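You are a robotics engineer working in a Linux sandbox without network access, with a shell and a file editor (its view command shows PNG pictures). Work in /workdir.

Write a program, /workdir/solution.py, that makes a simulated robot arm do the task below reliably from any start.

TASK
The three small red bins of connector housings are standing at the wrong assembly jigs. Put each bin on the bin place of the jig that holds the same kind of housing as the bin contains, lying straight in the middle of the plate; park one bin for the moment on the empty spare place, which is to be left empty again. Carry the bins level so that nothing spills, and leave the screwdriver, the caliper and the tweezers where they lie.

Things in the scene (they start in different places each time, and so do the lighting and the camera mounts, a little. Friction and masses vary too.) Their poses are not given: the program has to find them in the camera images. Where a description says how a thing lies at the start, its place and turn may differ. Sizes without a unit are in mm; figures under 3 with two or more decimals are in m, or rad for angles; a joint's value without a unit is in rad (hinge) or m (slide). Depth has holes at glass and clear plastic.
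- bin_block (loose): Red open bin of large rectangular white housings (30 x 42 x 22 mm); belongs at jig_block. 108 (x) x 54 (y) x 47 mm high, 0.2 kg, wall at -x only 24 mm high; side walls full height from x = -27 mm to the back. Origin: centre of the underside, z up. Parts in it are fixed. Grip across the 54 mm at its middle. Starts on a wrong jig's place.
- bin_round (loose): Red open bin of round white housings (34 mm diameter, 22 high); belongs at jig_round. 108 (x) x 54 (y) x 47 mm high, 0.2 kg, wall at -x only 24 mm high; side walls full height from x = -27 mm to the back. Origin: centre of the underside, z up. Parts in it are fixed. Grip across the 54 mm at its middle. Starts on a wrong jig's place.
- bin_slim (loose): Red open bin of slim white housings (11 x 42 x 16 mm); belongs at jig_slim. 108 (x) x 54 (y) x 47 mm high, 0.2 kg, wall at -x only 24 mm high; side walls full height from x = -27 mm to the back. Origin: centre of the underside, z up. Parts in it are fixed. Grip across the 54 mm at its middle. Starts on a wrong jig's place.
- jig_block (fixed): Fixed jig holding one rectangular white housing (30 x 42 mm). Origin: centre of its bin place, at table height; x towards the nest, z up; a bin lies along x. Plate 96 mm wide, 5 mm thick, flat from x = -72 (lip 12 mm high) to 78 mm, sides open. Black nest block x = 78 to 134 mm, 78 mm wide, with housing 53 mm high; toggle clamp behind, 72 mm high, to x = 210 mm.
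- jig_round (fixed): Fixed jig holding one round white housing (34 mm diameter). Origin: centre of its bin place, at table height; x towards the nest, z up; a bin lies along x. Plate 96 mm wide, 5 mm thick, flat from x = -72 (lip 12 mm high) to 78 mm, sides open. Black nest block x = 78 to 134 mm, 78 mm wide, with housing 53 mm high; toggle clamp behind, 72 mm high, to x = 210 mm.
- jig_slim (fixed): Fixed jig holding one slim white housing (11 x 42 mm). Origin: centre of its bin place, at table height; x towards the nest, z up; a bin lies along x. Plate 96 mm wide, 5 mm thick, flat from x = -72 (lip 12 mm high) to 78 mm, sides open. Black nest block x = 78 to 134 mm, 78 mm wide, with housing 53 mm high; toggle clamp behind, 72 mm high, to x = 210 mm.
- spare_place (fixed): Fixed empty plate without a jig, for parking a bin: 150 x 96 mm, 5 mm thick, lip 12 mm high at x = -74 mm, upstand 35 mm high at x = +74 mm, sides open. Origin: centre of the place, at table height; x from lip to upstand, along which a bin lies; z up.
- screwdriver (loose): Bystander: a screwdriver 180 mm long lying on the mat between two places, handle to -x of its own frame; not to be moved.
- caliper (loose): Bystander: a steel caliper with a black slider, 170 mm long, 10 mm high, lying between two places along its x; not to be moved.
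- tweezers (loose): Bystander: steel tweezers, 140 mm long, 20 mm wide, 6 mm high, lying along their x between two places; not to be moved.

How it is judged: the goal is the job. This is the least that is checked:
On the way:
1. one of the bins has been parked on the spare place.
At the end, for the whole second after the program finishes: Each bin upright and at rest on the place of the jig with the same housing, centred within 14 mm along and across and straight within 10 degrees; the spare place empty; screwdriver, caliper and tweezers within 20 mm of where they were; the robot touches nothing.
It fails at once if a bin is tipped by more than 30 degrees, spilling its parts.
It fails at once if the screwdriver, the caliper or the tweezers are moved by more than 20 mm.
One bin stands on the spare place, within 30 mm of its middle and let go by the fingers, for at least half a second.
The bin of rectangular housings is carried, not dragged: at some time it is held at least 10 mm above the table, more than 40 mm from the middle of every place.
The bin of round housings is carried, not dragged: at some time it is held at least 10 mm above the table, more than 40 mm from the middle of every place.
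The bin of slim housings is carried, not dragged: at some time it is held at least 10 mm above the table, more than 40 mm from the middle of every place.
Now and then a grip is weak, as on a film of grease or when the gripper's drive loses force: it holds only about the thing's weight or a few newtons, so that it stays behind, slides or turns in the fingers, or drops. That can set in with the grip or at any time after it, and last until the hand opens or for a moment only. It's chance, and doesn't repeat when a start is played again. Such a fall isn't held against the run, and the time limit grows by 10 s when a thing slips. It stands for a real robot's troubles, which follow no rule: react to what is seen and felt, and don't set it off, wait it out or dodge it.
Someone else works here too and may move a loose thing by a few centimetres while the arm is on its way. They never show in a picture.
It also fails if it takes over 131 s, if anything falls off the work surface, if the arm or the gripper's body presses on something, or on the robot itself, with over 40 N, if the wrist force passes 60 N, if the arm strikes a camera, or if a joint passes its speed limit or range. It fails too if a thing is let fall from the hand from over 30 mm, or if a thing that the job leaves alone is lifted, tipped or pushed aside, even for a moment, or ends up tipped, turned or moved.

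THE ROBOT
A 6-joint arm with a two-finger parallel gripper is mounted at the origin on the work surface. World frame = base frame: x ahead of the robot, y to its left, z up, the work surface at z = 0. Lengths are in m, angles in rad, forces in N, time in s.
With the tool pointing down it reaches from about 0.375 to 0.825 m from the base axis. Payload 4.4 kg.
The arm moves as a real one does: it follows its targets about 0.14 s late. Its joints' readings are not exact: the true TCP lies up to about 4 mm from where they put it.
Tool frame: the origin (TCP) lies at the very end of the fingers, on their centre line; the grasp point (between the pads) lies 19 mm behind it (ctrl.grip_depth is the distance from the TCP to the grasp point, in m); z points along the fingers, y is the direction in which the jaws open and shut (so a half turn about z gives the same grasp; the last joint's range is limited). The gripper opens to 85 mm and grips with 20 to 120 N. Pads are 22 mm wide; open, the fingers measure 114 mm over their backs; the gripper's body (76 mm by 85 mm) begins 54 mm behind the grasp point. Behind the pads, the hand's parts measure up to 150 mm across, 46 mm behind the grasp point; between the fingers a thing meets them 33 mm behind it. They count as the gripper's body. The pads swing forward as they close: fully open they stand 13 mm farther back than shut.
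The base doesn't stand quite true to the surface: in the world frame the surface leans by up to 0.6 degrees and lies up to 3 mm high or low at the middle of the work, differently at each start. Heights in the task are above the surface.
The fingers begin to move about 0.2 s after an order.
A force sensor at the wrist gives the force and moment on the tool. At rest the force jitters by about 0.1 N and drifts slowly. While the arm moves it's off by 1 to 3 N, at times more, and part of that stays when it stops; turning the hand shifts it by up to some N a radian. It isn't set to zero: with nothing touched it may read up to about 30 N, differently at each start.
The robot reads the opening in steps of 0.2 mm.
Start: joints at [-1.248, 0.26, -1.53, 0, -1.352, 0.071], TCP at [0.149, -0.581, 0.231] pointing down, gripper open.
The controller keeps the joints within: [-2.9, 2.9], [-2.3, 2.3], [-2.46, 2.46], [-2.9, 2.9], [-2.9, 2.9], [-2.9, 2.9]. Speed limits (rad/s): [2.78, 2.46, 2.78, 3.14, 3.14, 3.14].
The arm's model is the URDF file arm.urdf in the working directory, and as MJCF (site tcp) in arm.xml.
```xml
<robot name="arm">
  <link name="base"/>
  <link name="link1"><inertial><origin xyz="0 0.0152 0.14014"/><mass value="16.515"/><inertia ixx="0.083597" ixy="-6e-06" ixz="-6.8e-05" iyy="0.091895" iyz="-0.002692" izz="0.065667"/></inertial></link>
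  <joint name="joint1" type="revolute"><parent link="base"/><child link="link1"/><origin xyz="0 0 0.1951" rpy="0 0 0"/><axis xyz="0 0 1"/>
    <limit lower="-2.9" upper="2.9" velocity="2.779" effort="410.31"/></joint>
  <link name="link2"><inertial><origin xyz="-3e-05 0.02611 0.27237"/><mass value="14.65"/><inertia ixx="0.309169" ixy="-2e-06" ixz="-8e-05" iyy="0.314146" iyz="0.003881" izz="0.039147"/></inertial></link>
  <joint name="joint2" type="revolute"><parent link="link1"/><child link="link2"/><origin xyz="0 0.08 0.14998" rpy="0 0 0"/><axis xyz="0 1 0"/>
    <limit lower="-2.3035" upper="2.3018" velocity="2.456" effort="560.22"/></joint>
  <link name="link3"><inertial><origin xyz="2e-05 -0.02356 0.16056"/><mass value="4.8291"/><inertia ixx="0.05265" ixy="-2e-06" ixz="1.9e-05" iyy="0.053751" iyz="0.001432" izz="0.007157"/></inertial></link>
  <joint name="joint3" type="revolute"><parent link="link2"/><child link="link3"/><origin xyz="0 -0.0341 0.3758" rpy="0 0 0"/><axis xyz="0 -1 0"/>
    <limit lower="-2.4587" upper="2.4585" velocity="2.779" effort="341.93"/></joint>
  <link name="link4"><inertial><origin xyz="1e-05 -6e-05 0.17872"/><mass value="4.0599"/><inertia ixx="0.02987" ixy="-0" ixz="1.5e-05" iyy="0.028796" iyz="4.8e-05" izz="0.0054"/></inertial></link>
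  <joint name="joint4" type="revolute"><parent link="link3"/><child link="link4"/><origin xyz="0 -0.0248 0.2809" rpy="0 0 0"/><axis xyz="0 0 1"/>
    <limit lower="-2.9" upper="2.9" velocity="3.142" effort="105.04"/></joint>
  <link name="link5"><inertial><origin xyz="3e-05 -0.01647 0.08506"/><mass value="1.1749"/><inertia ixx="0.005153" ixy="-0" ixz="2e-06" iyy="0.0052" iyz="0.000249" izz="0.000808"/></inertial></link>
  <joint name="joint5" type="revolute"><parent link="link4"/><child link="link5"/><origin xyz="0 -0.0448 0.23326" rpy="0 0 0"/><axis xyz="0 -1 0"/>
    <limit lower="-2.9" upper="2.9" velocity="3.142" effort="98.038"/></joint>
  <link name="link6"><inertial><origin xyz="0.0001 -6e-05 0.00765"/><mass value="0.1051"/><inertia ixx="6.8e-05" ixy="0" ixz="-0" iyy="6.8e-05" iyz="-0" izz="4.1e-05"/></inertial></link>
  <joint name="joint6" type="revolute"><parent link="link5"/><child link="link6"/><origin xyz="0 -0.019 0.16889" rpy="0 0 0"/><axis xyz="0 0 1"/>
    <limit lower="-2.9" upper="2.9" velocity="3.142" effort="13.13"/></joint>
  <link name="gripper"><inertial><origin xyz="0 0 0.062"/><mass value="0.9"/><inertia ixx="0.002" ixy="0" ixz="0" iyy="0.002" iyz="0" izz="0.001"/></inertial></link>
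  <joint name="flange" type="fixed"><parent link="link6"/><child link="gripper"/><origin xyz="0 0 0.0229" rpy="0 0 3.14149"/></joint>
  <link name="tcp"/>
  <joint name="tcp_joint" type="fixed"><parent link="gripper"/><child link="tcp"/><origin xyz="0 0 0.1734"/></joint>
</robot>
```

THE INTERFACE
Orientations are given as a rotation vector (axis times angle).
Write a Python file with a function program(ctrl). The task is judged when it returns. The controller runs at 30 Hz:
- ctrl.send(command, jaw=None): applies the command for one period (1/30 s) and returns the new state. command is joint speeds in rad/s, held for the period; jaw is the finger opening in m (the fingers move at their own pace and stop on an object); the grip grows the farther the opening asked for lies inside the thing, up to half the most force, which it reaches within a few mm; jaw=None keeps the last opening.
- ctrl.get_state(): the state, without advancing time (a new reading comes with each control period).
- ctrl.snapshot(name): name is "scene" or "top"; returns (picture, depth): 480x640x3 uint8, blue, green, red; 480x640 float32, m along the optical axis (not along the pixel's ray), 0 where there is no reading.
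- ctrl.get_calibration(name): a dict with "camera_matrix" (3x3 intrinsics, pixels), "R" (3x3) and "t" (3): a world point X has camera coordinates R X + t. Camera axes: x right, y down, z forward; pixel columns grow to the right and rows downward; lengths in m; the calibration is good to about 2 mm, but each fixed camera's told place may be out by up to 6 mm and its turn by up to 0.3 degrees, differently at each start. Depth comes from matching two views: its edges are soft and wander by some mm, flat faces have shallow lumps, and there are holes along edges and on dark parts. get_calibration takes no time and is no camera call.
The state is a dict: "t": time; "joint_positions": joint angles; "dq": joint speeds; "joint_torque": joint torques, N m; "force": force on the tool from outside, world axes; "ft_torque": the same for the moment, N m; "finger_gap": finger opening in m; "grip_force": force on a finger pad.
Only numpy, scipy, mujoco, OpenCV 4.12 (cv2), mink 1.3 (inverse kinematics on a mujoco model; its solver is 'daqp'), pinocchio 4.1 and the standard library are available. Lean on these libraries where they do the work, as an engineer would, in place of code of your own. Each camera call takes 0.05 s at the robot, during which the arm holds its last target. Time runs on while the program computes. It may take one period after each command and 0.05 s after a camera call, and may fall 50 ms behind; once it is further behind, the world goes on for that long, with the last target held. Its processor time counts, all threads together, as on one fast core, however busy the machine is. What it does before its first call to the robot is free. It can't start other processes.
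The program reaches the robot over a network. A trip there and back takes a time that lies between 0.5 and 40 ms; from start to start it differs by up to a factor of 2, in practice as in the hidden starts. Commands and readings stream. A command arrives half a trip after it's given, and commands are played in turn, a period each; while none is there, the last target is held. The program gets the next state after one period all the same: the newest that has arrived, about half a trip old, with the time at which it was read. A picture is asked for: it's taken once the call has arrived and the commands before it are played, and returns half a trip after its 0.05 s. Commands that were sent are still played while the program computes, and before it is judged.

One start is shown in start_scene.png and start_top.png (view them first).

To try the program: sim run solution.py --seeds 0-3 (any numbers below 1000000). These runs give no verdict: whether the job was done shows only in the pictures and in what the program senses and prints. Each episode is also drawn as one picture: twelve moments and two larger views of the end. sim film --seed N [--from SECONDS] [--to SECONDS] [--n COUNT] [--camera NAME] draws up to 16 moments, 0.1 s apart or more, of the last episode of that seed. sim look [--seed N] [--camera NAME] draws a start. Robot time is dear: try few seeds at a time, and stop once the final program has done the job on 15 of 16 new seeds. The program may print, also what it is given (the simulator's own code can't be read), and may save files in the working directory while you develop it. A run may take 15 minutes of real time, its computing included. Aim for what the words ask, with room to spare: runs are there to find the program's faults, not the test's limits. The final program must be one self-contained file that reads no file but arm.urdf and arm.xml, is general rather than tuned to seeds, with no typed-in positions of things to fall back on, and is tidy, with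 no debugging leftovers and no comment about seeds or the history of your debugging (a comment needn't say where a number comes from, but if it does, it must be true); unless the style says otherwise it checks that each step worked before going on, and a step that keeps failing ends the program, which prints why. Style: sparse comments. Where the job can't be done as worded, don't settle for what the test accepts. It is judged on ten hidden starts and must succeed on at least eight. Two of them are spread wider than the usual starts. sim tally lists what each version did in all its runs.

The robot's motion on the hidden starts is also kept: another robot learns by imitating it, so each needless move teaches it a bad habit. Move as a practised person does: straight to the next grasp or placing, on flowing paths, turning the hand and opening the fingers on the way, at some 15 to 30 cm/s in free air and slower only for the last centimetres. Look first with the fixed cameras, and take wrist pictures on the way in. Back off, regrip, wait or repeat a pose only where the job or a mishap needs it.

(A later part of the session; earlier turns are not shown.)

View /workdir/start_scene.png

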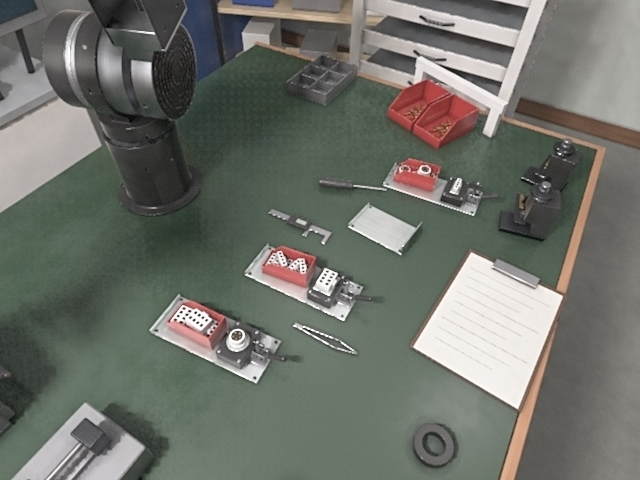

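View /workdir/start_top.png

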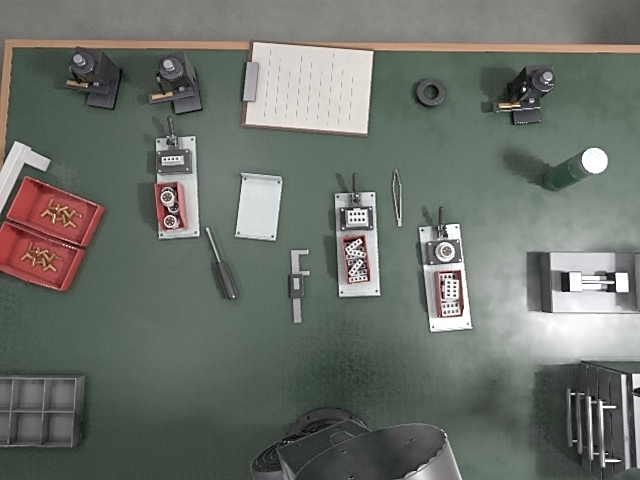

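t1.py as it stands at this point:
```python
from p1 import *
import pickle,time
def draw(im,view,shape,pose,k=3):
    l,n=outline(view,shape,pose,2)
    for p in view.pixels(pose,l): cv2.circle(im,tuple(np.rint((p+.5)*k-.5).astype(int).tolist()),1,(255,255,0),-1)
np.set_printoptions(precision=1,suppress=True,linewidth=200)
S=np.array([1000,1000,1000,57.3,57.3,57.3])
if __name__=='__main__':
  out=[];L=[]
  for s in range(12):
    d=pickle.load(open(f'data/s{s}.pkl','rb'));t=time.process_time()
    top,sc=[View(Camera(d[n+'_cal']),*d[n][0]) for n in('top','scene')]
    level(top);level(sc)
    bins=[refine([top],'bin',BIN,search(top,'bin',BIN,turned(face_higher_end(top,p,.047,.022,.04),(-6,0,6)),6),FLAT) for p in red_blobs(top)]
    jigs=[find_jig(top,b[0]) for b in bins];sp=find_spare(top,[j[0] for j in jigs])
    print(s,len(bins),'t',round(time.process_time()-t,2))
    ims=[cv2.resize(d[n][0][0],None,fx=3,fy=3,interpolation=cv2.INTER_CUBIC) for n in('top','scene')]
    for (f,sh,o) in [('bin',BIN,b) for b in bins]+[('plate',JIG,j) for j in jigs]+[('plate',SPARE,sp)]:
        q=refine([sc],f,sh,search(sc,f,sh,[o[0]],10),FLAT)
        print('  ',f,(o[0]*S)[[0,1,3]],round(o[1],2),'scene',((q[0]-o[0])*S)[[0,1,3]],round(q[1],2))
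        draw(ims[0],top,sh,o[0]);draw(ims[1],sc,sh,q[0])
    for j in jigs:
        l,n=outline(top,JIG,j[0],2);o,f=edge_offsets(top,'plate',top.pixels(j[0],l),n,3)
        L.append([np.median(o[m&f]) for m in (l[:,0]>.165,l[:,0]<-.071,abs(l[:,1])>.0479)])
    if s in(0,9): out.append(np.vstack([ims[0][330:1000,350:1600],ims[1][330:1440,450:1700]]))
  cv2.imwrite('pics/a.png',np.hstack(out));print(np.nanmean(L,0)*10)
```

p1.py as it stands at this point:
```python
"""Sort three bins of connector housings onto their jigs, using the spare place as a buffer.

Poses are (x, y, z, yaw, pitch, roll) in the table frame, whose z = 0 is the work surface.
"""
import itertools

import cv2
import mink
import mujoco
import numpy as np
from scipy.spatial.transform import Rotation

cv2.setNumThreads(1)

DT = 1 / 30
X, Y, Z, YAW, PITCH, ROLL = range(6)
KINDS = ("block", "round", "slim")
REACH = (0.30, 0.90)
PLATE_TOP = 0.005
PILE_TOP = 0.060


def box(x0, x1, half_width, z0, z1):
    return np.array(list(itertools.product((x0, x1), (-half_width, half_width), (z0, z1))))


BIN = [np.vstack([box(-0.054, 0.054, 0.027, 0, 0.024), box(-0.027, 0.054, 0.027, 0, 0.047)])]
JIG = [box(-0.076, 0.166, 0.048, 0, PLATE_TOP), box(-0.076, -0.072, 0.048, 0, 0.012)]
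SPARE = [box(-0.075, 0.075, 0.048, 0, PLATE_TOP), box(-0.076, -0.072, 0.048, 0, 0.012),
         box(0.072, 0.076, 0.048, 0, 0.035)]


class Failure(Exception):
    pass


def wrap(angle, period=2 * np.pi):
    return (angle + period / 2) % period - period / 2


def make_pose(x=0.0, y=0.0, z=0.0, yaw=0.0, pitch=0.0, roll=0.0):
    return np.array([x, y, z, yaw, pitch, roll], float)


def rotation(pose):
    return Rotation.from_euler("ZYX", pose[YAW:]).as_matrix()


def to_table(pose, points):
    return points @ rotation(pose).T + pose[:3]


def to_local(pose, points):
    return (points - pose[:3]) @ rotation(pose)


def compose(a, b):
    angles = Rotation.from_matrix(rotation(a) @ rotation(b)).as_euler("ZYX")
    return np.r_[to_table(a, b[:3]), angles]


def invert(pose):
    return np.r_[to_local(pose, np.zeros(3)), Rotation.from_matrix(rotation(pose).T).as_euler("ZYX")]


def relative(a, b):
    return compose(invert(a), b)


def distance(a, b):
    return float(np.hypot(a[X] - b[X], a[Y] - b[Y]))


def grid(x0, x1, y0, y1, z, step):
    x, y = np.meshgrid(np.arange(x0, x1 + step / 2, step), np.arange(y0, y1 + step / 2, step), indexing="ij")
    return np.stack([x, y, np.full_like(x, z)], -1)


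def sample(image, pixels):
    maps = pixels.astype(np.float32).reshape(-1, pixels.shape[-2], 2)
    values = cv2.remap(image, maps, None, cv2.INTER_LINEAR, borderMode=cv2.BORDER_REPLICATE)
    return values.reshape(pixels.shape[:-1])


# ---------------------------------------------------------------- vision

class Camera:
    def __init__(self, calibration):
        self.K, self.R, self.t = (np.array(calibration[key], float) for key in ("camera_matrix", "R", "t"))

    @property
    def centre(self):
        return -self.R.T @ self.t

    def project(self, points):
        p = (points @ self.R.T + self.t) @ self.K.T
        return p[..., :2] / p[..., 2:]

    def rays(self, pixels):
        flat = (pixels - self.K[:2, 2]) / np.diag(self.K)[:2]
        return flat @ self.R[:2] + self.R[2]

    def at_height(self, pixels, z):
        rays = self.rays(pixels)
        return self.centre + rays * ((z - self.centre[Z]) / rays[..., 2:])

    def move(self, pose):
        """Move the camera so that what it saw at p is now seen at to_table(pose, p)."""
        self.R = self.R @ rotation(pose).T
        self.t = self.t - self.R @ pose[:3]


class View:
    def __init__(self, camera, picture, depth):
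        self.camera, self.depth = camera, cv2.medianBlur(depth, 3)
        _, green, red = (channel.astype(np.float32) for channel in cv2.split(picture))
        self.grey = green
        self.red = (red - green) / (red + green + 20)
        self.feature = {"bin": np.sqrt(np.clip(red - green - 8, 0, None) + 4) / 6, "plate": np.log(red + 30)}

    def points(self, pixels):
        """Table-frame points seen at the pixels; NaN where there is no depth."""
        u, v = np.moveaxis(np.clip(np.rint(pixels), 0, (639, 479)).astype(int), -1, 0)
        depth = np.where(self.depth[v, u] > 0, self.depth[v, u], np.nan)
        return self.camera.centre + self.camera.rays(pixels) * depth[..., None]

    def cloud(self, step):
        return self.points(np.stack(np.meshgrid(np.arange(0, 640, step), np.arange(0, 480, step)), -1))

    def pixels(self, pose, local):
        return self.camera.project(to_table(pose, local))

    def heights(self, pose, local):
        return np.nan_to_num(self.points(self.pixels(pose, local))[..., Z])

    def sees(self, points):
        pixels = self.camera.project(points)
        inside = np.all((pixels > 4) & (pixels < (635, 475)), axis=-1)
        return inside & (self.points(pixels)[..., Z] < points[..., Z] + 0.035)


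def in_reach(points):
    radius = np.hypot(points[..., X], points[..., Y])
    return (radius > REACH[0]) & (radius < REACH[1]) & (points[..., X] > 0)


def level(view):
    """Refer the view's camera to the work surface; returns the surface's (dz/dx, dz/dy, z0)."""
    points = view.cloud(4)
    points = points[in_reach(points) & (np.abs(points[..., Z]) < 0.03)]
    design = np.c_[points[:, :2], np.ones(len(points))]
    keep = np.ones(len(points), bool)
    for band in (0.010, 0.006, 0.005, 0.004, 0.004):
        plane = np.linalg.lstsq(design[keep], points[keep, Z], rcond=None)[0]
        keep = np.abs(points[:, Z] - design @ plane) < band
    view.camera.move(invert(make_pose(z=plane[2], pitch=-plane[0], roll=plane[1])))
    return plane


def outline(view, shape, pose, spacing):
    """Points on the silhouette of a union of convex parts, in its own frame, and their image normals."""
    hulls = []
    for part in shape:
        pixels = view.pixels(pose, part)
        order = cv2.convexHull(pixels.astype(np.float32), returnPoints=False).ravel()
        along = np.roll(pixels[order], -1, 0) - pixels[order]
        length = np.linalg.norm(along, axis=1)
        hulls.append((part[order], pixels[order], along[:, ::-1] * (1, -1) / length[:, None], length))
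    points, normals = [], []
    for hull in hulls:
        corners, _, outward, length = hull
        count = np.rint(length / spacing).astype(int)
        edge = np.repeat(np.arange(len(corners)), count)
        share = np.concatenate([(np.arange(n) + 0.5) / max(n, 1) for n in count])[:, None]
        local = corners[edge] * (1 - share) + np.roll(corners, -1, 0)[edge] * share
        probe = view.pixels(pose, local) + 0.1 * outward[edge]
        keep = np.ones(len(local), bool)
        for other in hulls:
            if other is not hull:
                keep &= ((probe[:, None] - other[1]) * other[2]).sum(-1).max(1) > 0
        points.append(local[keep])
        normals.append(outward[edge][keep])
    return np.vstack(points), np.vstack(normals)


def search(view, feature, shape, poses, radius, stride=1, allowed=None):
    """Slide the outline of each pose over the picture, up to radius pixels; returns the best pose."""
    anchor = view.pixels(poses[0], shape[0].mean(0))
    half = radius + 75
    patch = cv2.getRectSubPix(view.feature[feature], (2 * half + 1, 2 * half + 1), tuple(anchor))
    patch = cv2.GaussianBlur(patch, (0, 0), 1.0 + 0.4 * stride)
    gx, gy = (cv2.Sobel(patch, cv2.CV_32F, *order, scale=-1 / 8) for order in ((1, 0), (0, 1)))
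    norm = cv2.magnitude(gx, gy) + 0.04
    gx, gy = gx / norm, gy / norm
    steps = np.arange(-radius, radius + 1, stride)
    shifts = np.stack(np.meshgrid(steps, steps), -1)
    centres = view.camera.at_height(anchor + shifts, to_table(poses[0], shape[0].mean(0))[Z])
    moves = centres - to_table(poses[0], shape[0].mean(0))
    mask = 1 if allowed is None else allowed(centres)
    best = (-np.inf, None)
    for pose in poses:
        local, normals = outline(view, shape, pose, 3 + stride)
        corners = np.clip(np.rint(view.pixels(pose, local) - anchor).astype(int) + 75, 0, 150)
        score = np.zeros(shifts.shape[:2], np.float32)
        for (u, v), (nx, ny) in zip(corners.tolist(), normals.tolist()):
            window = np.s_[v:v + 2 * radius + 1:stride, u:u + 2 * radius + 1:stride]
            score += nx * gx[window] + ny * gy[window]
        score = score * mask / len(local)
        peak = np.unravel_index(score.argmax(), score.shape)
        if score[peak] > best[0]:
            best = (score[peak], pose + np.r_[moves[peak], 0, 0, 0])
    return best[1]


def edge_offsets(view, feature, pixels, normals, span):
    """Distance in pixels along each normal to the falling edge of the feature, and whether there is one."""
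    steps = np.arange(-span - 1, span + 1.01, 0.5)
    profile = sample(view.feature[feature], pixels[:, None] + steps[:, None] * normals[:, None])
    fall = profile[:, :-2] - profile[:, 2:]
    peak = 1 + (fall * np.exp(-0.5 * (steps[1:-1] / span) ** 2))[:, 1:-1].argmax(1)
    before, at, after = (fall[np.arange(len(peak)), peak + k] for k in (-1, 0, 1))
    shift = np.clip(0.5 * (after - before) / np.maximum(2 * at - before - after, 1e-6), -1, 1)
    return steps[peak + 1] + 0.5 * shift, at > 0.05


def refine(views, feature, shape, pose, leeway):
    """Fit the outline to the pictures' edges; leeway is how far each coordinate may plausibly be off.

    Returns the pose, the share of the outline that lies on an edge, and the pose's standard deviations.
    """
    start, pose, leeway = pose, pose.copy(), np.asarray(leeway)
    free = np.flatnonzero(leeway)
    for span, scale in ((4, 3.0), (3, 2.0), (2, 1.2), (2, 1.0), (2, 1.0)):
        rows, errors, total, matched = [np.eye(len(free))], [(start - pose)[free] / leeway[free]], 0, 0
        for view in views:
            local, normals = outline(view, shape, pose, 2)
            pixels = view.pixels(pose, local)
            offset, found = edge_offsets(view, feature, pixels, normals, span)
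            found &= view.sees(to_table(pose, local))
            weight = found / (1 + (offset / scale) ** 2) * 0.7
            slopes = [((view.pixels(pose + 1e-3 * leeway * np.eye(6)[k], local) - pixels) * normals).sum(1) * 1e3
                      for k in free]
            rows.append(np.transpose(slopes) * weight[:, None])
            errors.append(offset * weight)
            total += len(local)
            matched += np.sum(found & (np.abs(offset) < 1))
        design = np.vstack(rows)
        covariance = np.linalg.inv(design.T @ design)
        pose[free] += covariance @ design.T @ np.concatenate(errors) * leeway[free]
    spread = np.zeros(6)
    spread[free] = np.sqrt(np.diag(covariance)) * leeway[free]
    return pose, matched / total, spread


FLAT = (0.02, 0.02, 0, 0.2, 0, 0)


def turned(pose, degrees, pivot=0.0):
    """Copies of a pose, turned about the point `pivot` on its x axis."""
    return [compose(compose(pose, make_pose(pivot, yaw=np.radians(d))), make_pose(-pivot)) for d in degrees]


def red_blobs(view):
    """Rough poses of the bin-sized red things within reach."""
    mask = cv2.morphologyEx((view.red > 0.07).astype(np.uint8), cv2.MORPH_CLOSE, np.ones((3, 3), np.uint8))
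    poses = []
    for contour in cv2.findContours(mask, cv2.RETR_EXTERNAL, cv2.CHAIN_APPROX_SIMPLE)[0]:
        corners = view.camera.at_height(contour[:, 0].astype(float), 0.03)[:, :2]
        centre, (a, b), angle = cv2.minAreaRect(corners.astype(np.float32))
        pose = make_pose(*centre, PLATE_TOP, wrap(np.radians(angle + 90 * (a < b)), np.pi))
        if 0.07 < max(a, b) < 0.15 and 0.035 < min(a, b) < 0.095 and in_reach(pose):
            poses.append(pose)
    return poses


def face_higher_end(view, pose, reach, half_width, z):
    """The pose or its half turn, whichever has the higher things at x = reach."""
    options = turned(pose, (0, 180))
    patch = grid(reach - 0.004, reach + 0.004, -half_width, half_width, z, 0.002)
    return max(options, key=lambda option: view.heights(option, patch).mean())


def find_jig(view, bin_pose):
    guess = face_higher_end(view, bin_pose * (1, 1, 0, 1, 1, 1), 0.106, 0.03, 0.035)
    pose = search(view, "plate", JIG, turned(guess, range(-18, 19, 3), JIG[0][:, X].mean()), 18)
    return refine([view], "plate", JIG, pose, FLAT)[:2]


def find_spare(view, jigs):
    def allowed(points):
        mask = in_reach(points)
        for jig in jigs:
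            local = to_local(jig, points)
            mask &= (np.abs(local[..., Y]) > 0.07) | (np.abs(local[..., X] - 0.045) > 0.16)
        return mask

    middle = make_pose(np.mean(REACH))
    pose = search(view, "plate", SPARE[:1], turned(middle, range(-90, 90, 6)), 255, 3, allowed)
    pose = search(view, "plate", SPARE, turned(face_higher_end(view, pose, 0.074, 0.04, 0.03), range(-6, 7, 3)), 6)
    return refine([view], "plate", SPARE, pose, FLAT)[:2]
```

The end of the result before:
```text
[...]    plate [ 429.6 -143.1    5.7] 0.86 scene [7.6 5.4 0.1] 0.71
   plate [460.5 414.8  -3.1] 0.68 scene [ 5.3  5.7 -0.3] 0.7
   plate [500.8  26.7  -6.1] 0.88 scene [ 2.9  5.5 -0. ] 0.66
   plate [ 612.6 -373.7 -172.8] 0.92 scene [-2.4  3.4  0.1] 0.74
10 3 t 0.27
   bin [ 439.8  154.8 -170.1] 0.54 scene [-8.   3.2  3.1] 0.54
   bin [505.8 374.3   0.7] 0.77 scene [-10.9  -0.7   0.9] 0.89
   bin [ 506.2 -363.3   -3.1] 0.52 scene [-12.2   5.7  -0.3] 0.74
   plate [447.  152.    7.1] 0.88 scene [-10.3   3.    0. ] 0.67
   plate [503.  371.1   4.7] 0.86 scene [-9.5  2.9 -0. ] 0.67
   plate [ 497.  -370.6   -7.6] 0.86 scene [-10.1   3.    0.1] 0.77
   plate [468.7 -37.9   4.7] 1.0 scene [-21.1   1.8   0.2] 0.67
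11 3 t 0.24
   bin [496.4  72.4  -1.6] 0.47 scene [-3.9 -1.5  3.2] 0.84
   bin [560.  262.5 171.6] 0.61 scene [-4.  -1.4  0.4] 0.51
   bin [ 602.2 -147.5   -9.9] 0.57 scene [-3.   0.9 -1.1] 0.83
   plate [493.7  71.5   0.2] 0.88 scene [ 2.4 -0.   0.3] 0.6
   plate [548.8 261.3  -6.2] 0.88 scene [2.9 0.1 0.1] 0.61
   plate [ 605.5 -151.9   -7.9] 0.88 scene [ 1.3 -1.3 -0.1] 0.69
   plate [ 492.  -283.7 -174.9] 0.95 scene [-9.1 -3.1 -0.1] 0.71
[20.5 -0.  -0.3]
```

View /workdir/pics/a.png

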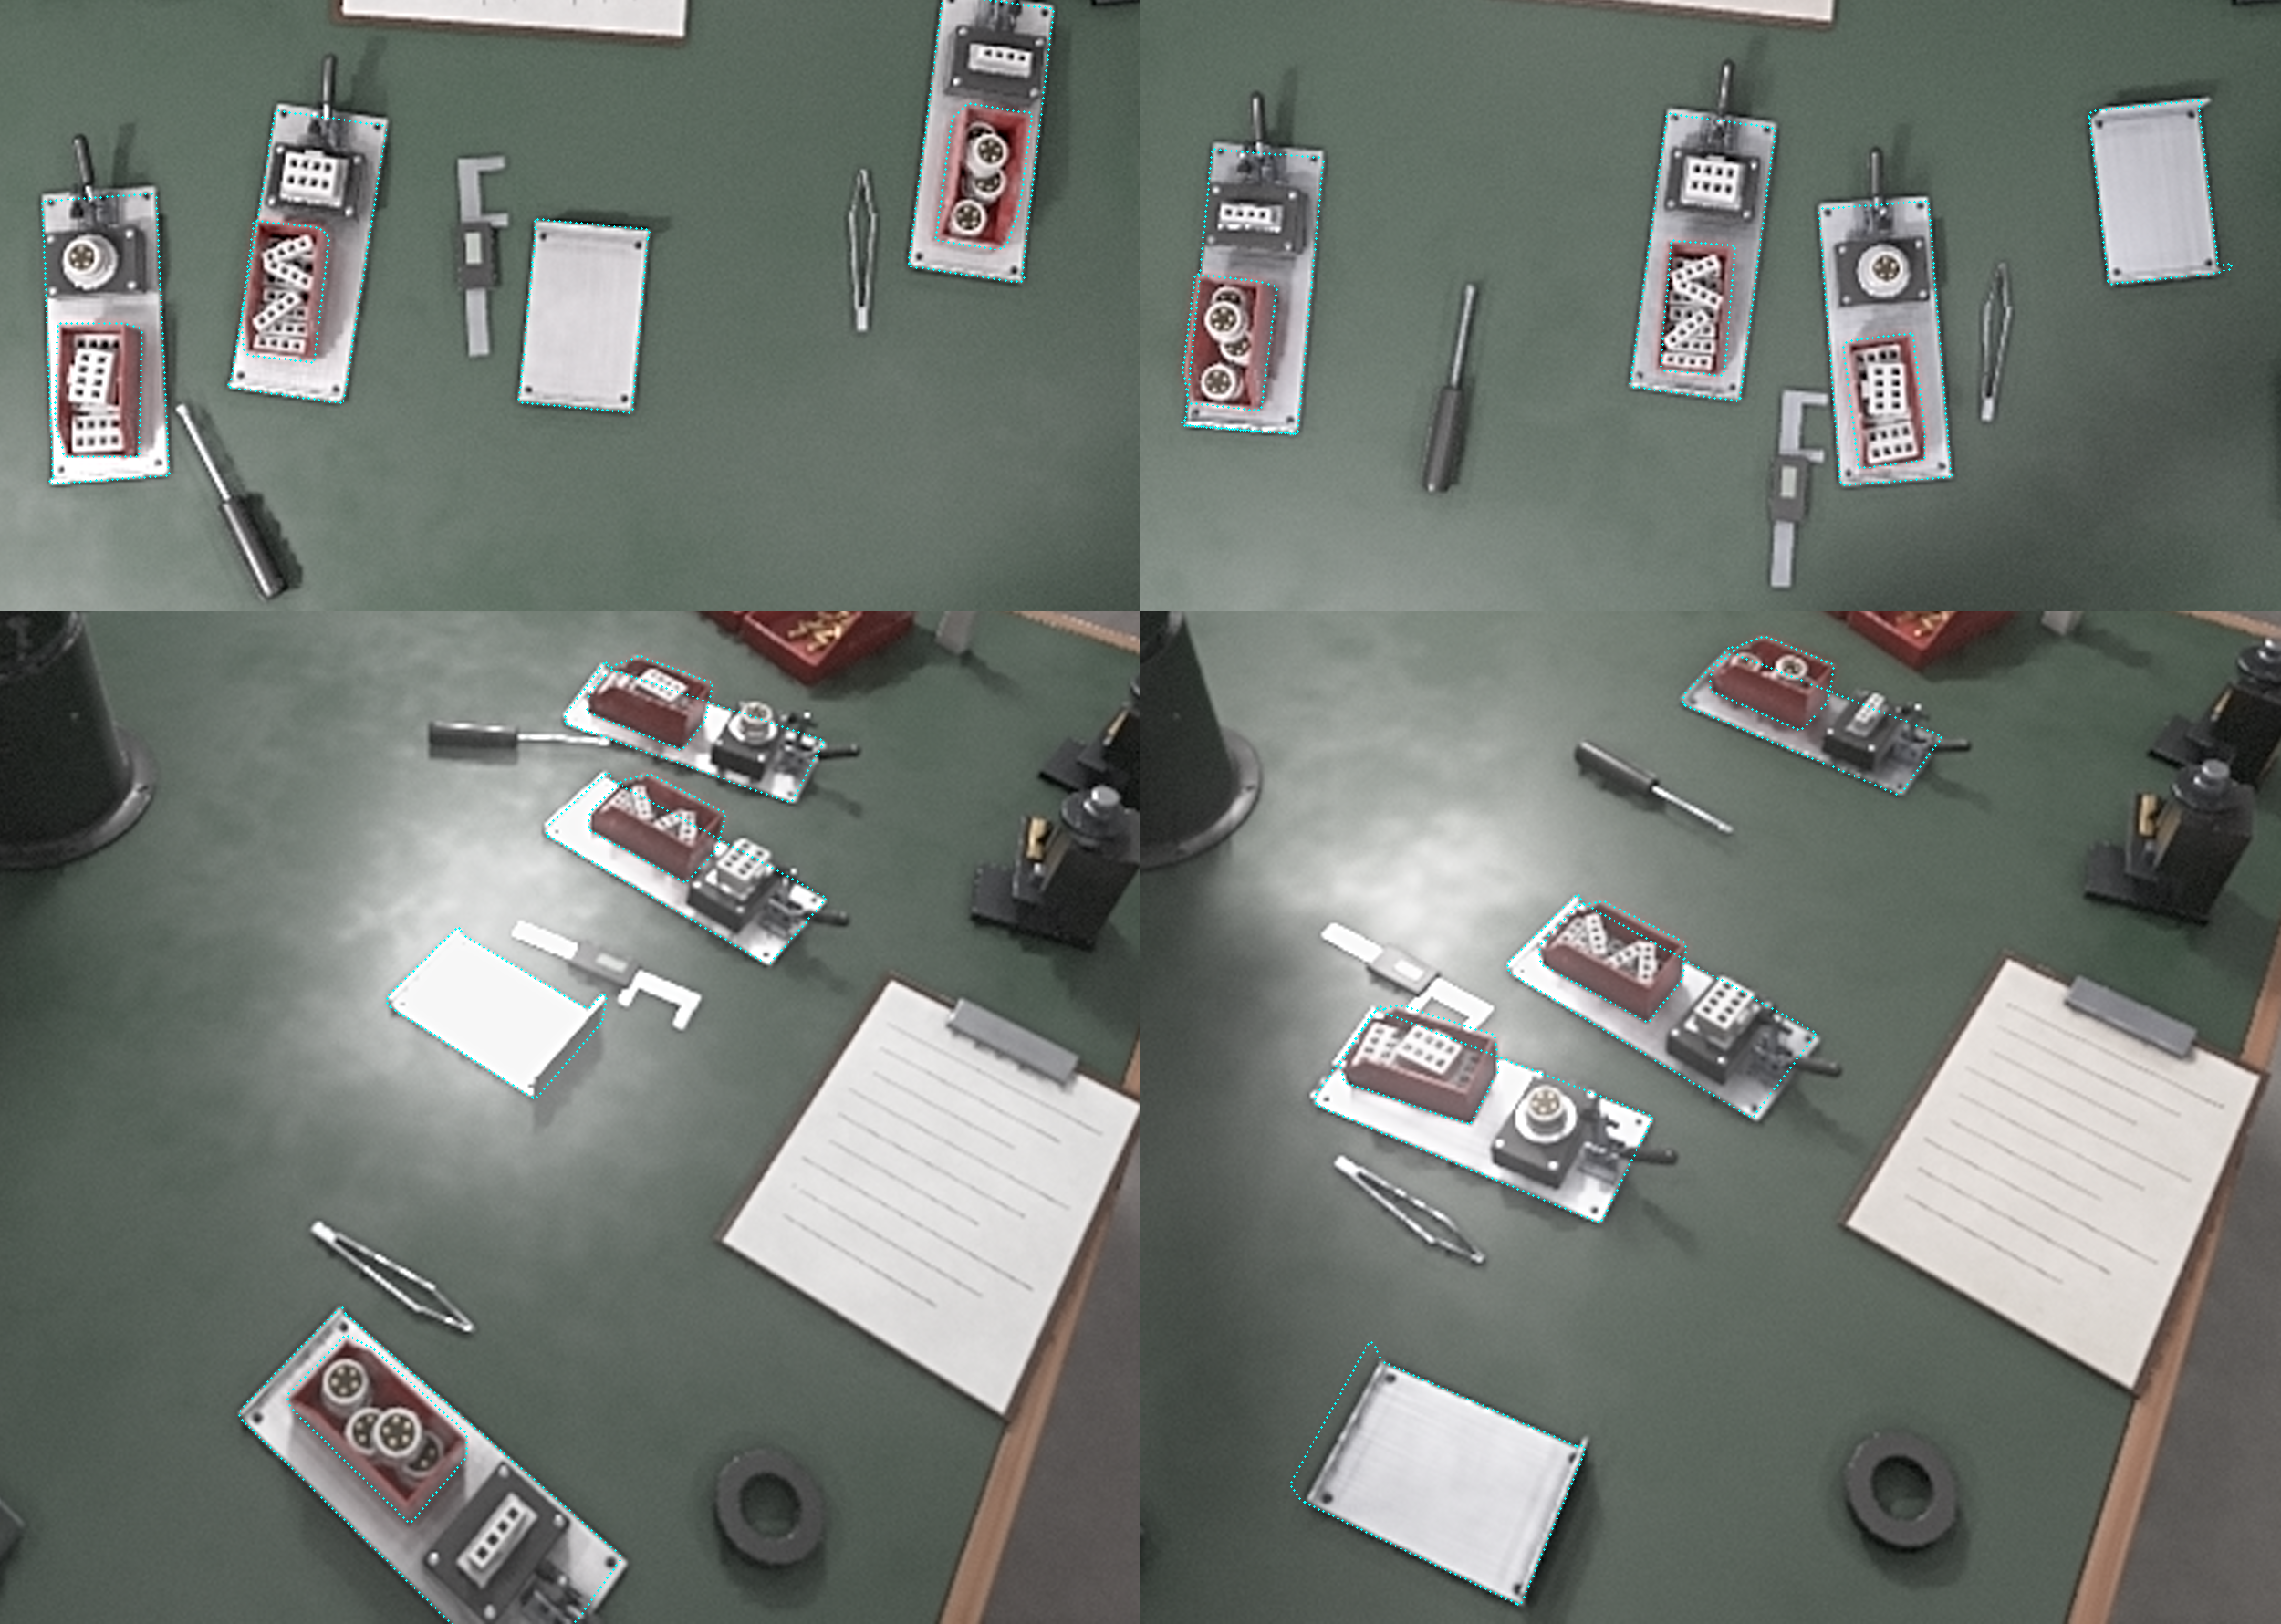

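```bash
cd /workdir; sed -i 's/box(-0.076, 0.166/box(-0.076, 0.170/' p1.py; cat > t2.py <<'E'
from t1 import *
import p1
def load(s):
    d=pickle.load(open(f'data/s{s}.pkl','rb'))
    top,sc=[View(Camera(d[n+'_cal']),*d[n][0]) for n in('top','scene')]
    level(top);level(sc);return d,top,sc
F={'sqrt':lambda r,g:np.sqrt(np.clip(r-g-8,0,None)+4)/6,'lin':lambda r,g:np.clip(r-g,0,None)/60,'ratio':lambda r,g:np.clip((r-g)/(r+g+20),0,None)*4,
'ratioclip':lambda r,g:np.clip((r-g)/(r+g+20),0.03,.2)*5,'tanh':lambda r,g:np.tanh(np.clip((r-g)/(r+g+20)-.02,0,None)*6)}
R={k:[] for k in F};acc={k:0 for k in('jig',)};A=[];crops=[]
for s in range(12):
    d,top,sc=load(s)
    bl=[p for p in red_blobs(top) if p[0]<.75]
    jigs=[find_jig(top,b)[0] for b in bl]
    js=[refine([sc],'plate',JIG,search(sc,'plate',JIG,[j],10),FLAT)[0] for j in jigs]
    dd=np.array([(a-b)*S for a,b in zip(js,jigs)])[:,[0,1]];m=dd.mean(0);print(s,m,(dd-m).ravel(),[round(j[1],2) for j in jigs])
    for k,f in F.items():
        for v,n in((top,'top'),(sc,'scene')):
            im=d[n][0][0].astype('f4');v.feature['bin']=f(im[...,2],im[...,1])
        for b,j,j2 in zip(bl,jigs,js):
            a=refine([top],'bin',BIN,search(top,'bin',BIN,turned(b,(-6,0,6)),6),FLAT)
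            c=refine([sc],'bin',BIN,search(sc,'bin',BIN,[a[0]],10),FLAT)
            e=(relative(j2,c[0])-relative(j,a[0]))*S
            R[k].append([*e[[0,1,3]],a[1]*100,c[1]*100,*(relative(j,a[0])*S)[[0,1,3]]])
            if k=='ratio':
                crops.append(np.vstack([sample(top.grey,top.pixels(j,grid(.07,.14,-.04,.04,.053,.0005)))[::-1,::-1],sample(top.grey,top.pixels(a[0],grid(-.06,.06,-.04,.04,.04,.0005)))[::-1,::-1]]))
    for j in jigs: A.append(sample(top.grey,top.pixels(j,grid(-.09,.19,-.06,.06,.033,.0005))))
for k in F: print(k,np.mean(R[k],0),np.std(R[k],0),np.min(R[k],0),np.max(R[k],0))
A=np.mean(A,0);p=A[:,80:160].mean(1);g=np.gradient(p)
print([(round(-90+i*.5,1),round(g[i],1)) for i in range(1,len(g)-1) if abs(g[i])>2 and abs(g[i])>=max(abs(g[i-1]),abs(g[i+1]))])
p=np.r_[A[:,50:64].T,A[:,176:190].T].mean(0);g=np.gradient(p)
print([(round(-90+i*.5,1),round(g[i],1)) for i in range(1,len(g)-1) if abs(g[i])>2 and abs(g[i])>=max(abs(g[i-1]),abs(g[i+1]))])
cv2.imwrite('pics/a.png',np.vstack([np.hstack(crops[i:i+12]) for i in(0,12,24)]))
E
python3 t2.py
```

View /workdir/pics/a.png

```text
0 [-6.6 -1.5] [ 0.3  0.4  0.5 -0.1 -0.9 -0.3] [np.float64(0.41), np.float64(0.25), np.float64(-0.33)]
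1 [ 4.1 -5.2] [-0.2  0.1  0.1 -0.7  0.1  0.6] [np.float64(-0.0), np.float64(-0.22), np.float64(0.44)]
2 [-0.9  5.8] [-0.7  3.   0.6 -2.   0.1 -1. ] [np.float64(0.19), np.float64(-0.44), np.float64(-0.2)]
3 [0.8 1.2] [ 1.3 -0.1  1.4  0.4 -2.8 -0.3] [np.float64(-0.22), np.float64(-0.4), np.float64(0.32)]
4 [-9.   5.8] [ 0.3 -0.5  0.1  0.5 -0.4 -0.1] [np.float64(-0.16), np.float64(0.08), np.float64(-0.38)]
5 [-0.5  7.4] [-1.  -0.6 -0.1  0.6  1.2 -0. ] [np.float64(-0.12), np.float64(0.18), np.float64(0.36)]
6 [-0.5 -2.6] [-0.8 -0.3  2.7  0.5 -1.9 -0.2] [np.float64(0.21), np.float64(-0.24), np.float64(0.45)]
7 [5.3 0.7] [-0.3  0.2  0.1  0.3  0.2 -0.5] [np.float64(-0.04), np.float64(-0.28), np.float64(0.09)]
8 [ 7.9 -1.1] [ 0.1  0.6  0.2  0.2 -0.3 -0.8] [np.float64(-0.4), np.float64(-0.14), np.float64(0.13)]
9 [3.5 5.4] [ 0.  -0.4  0.2  0.4 -0.2  0. ] [np.float64(-0.14), np.float64(0.41), np.float64(0.03)]
10 [-10.9   2.8] [-0.4  0.1 -0.4 -0.3  0.8  0.2] [np.float64(0.15), np.float64(0.37), np.float64(-0.37)]
11 [ 1.4 -0.5] [-0.3  0.3 -0.4  0.6  0.7 -0.9] [np.float64(0.07), np.float64(0.26), np.float64(-0.15)]
sqrt [-1.2 -0.5  0.5 66.6 82.6 -0.3  1.5 -0.2] [ 1.7  2.2  1.  18.   7.2  4.5  5.5  3.3] [-5.3 -5.7 -1.  28.2 58.5 -8.5 -8.  -6.1] [ 2.8  3.   2.8 93.6 95.3  7.9 11.2  6.2]
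lin [-1.4 -0.1 -0.  87.5 81.6 -0.6  1.7 -0.1] [ 1.   1.5  0.8  8.1 10.7  4.6  5.5  3.4] [-3.6 -2.9 -1.5 60.6 48.4 -8.8 -7.7 -6.2] [ 1.   2.9  1.8 98.6 98.6  8.8 10.3  5.5]
ratio [-0.9 -0.5 -1.3 75.  64.3  0.   1.2 -0.1] [ 1.6  1.5  1.3  9.1 10.9  5.3  5.6  3.7] [-3.4 -4.  -4.5 51.4 38.9 -9.3 -9.3 -7.4] [ 3.9  2.8  1.8 89.5 84.  10.7 10.1  6.2]
ratioclip [-1.  -0.7 -1.3 82.9 68.7  0.1  1.  -0.2] [ 1.3  1.4  1.   8.6 12.3  5.2  5.6  3.5] [-2.9 -5.2 -4.3 56.3 37.9 -9.3 -9.2 -5.9] [ 3.8  1.8  0.7 93.2 92.  10.8  9.7  5.3]
tanh [-1.1 -0.6 -0.7 85.3 73.9  0.4  1.1 -0.1] [ 1.5  1.4  1.3  7.9 11.1  5.   5.7  3.6] [-2.9 -4.5 -4.3 61.6 52.6 -8.4 -9.2 -6.6] [ 4.2  2.2  1.9 95.9 90.  11.   9.7  5.9]
[(-77.5, np.float32(12.2)), (-72.5, np.float32(-3.8)), (-68.5, np.float32(2.3)), (-61.0, np.float32(-2.8)), (-55.0, np.float32(-2.1)), (-44.5, np.float32(2.1)), (-40.0, np.float32(-2.1)), (30.5, np.float32(-2.2)), (38.0, np.float32(-2.7)), (41.0, np.float32(-3.5)), (53.5, np.float32(2.8)), (77.0, np.float32(-5.1)), (84.0, np.float32(7.1)), (93.5, np.float32(7.7)), (98.5, np.float32(-5.8)), (102.5, np.float32(2.6)), (109.0, np.float32(3.5)), (114.0, np.float32(-9.3)), (119.0, np.float32(4.9)), (125.5, np.float32(-8.1)), (132.0, np.float32(5.5)), (143.0, np.float32(-2.8)), (157.5, np.float32(2.1)), (164.5, np.float32(-6.3))]
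[(-77.0, np.float32(11.5)), (-72.5, np.float32(-3.2)), (-65.5, np.float32(2.6)), (-52.0, np.float32(-2.2)), (71.5, np.float32(-2.1)), (75.5, np.float32(-4.8)), (80.0, np.float32(9.7)), (85.0, np.float32(-10.7)), (123.5, np.float32(9.4)), (128.0, np.float32(-8.4)), (132.5, np.float32(10.6)), (164.5, np.float32(-11.6)), (169.0, np.float32(2.2))]
[ WARN:0@5.047] global loadsave.cpp:1063 imwrite_ Unsupported depth image for selected encoder is fallbacked to CV_8U.
```

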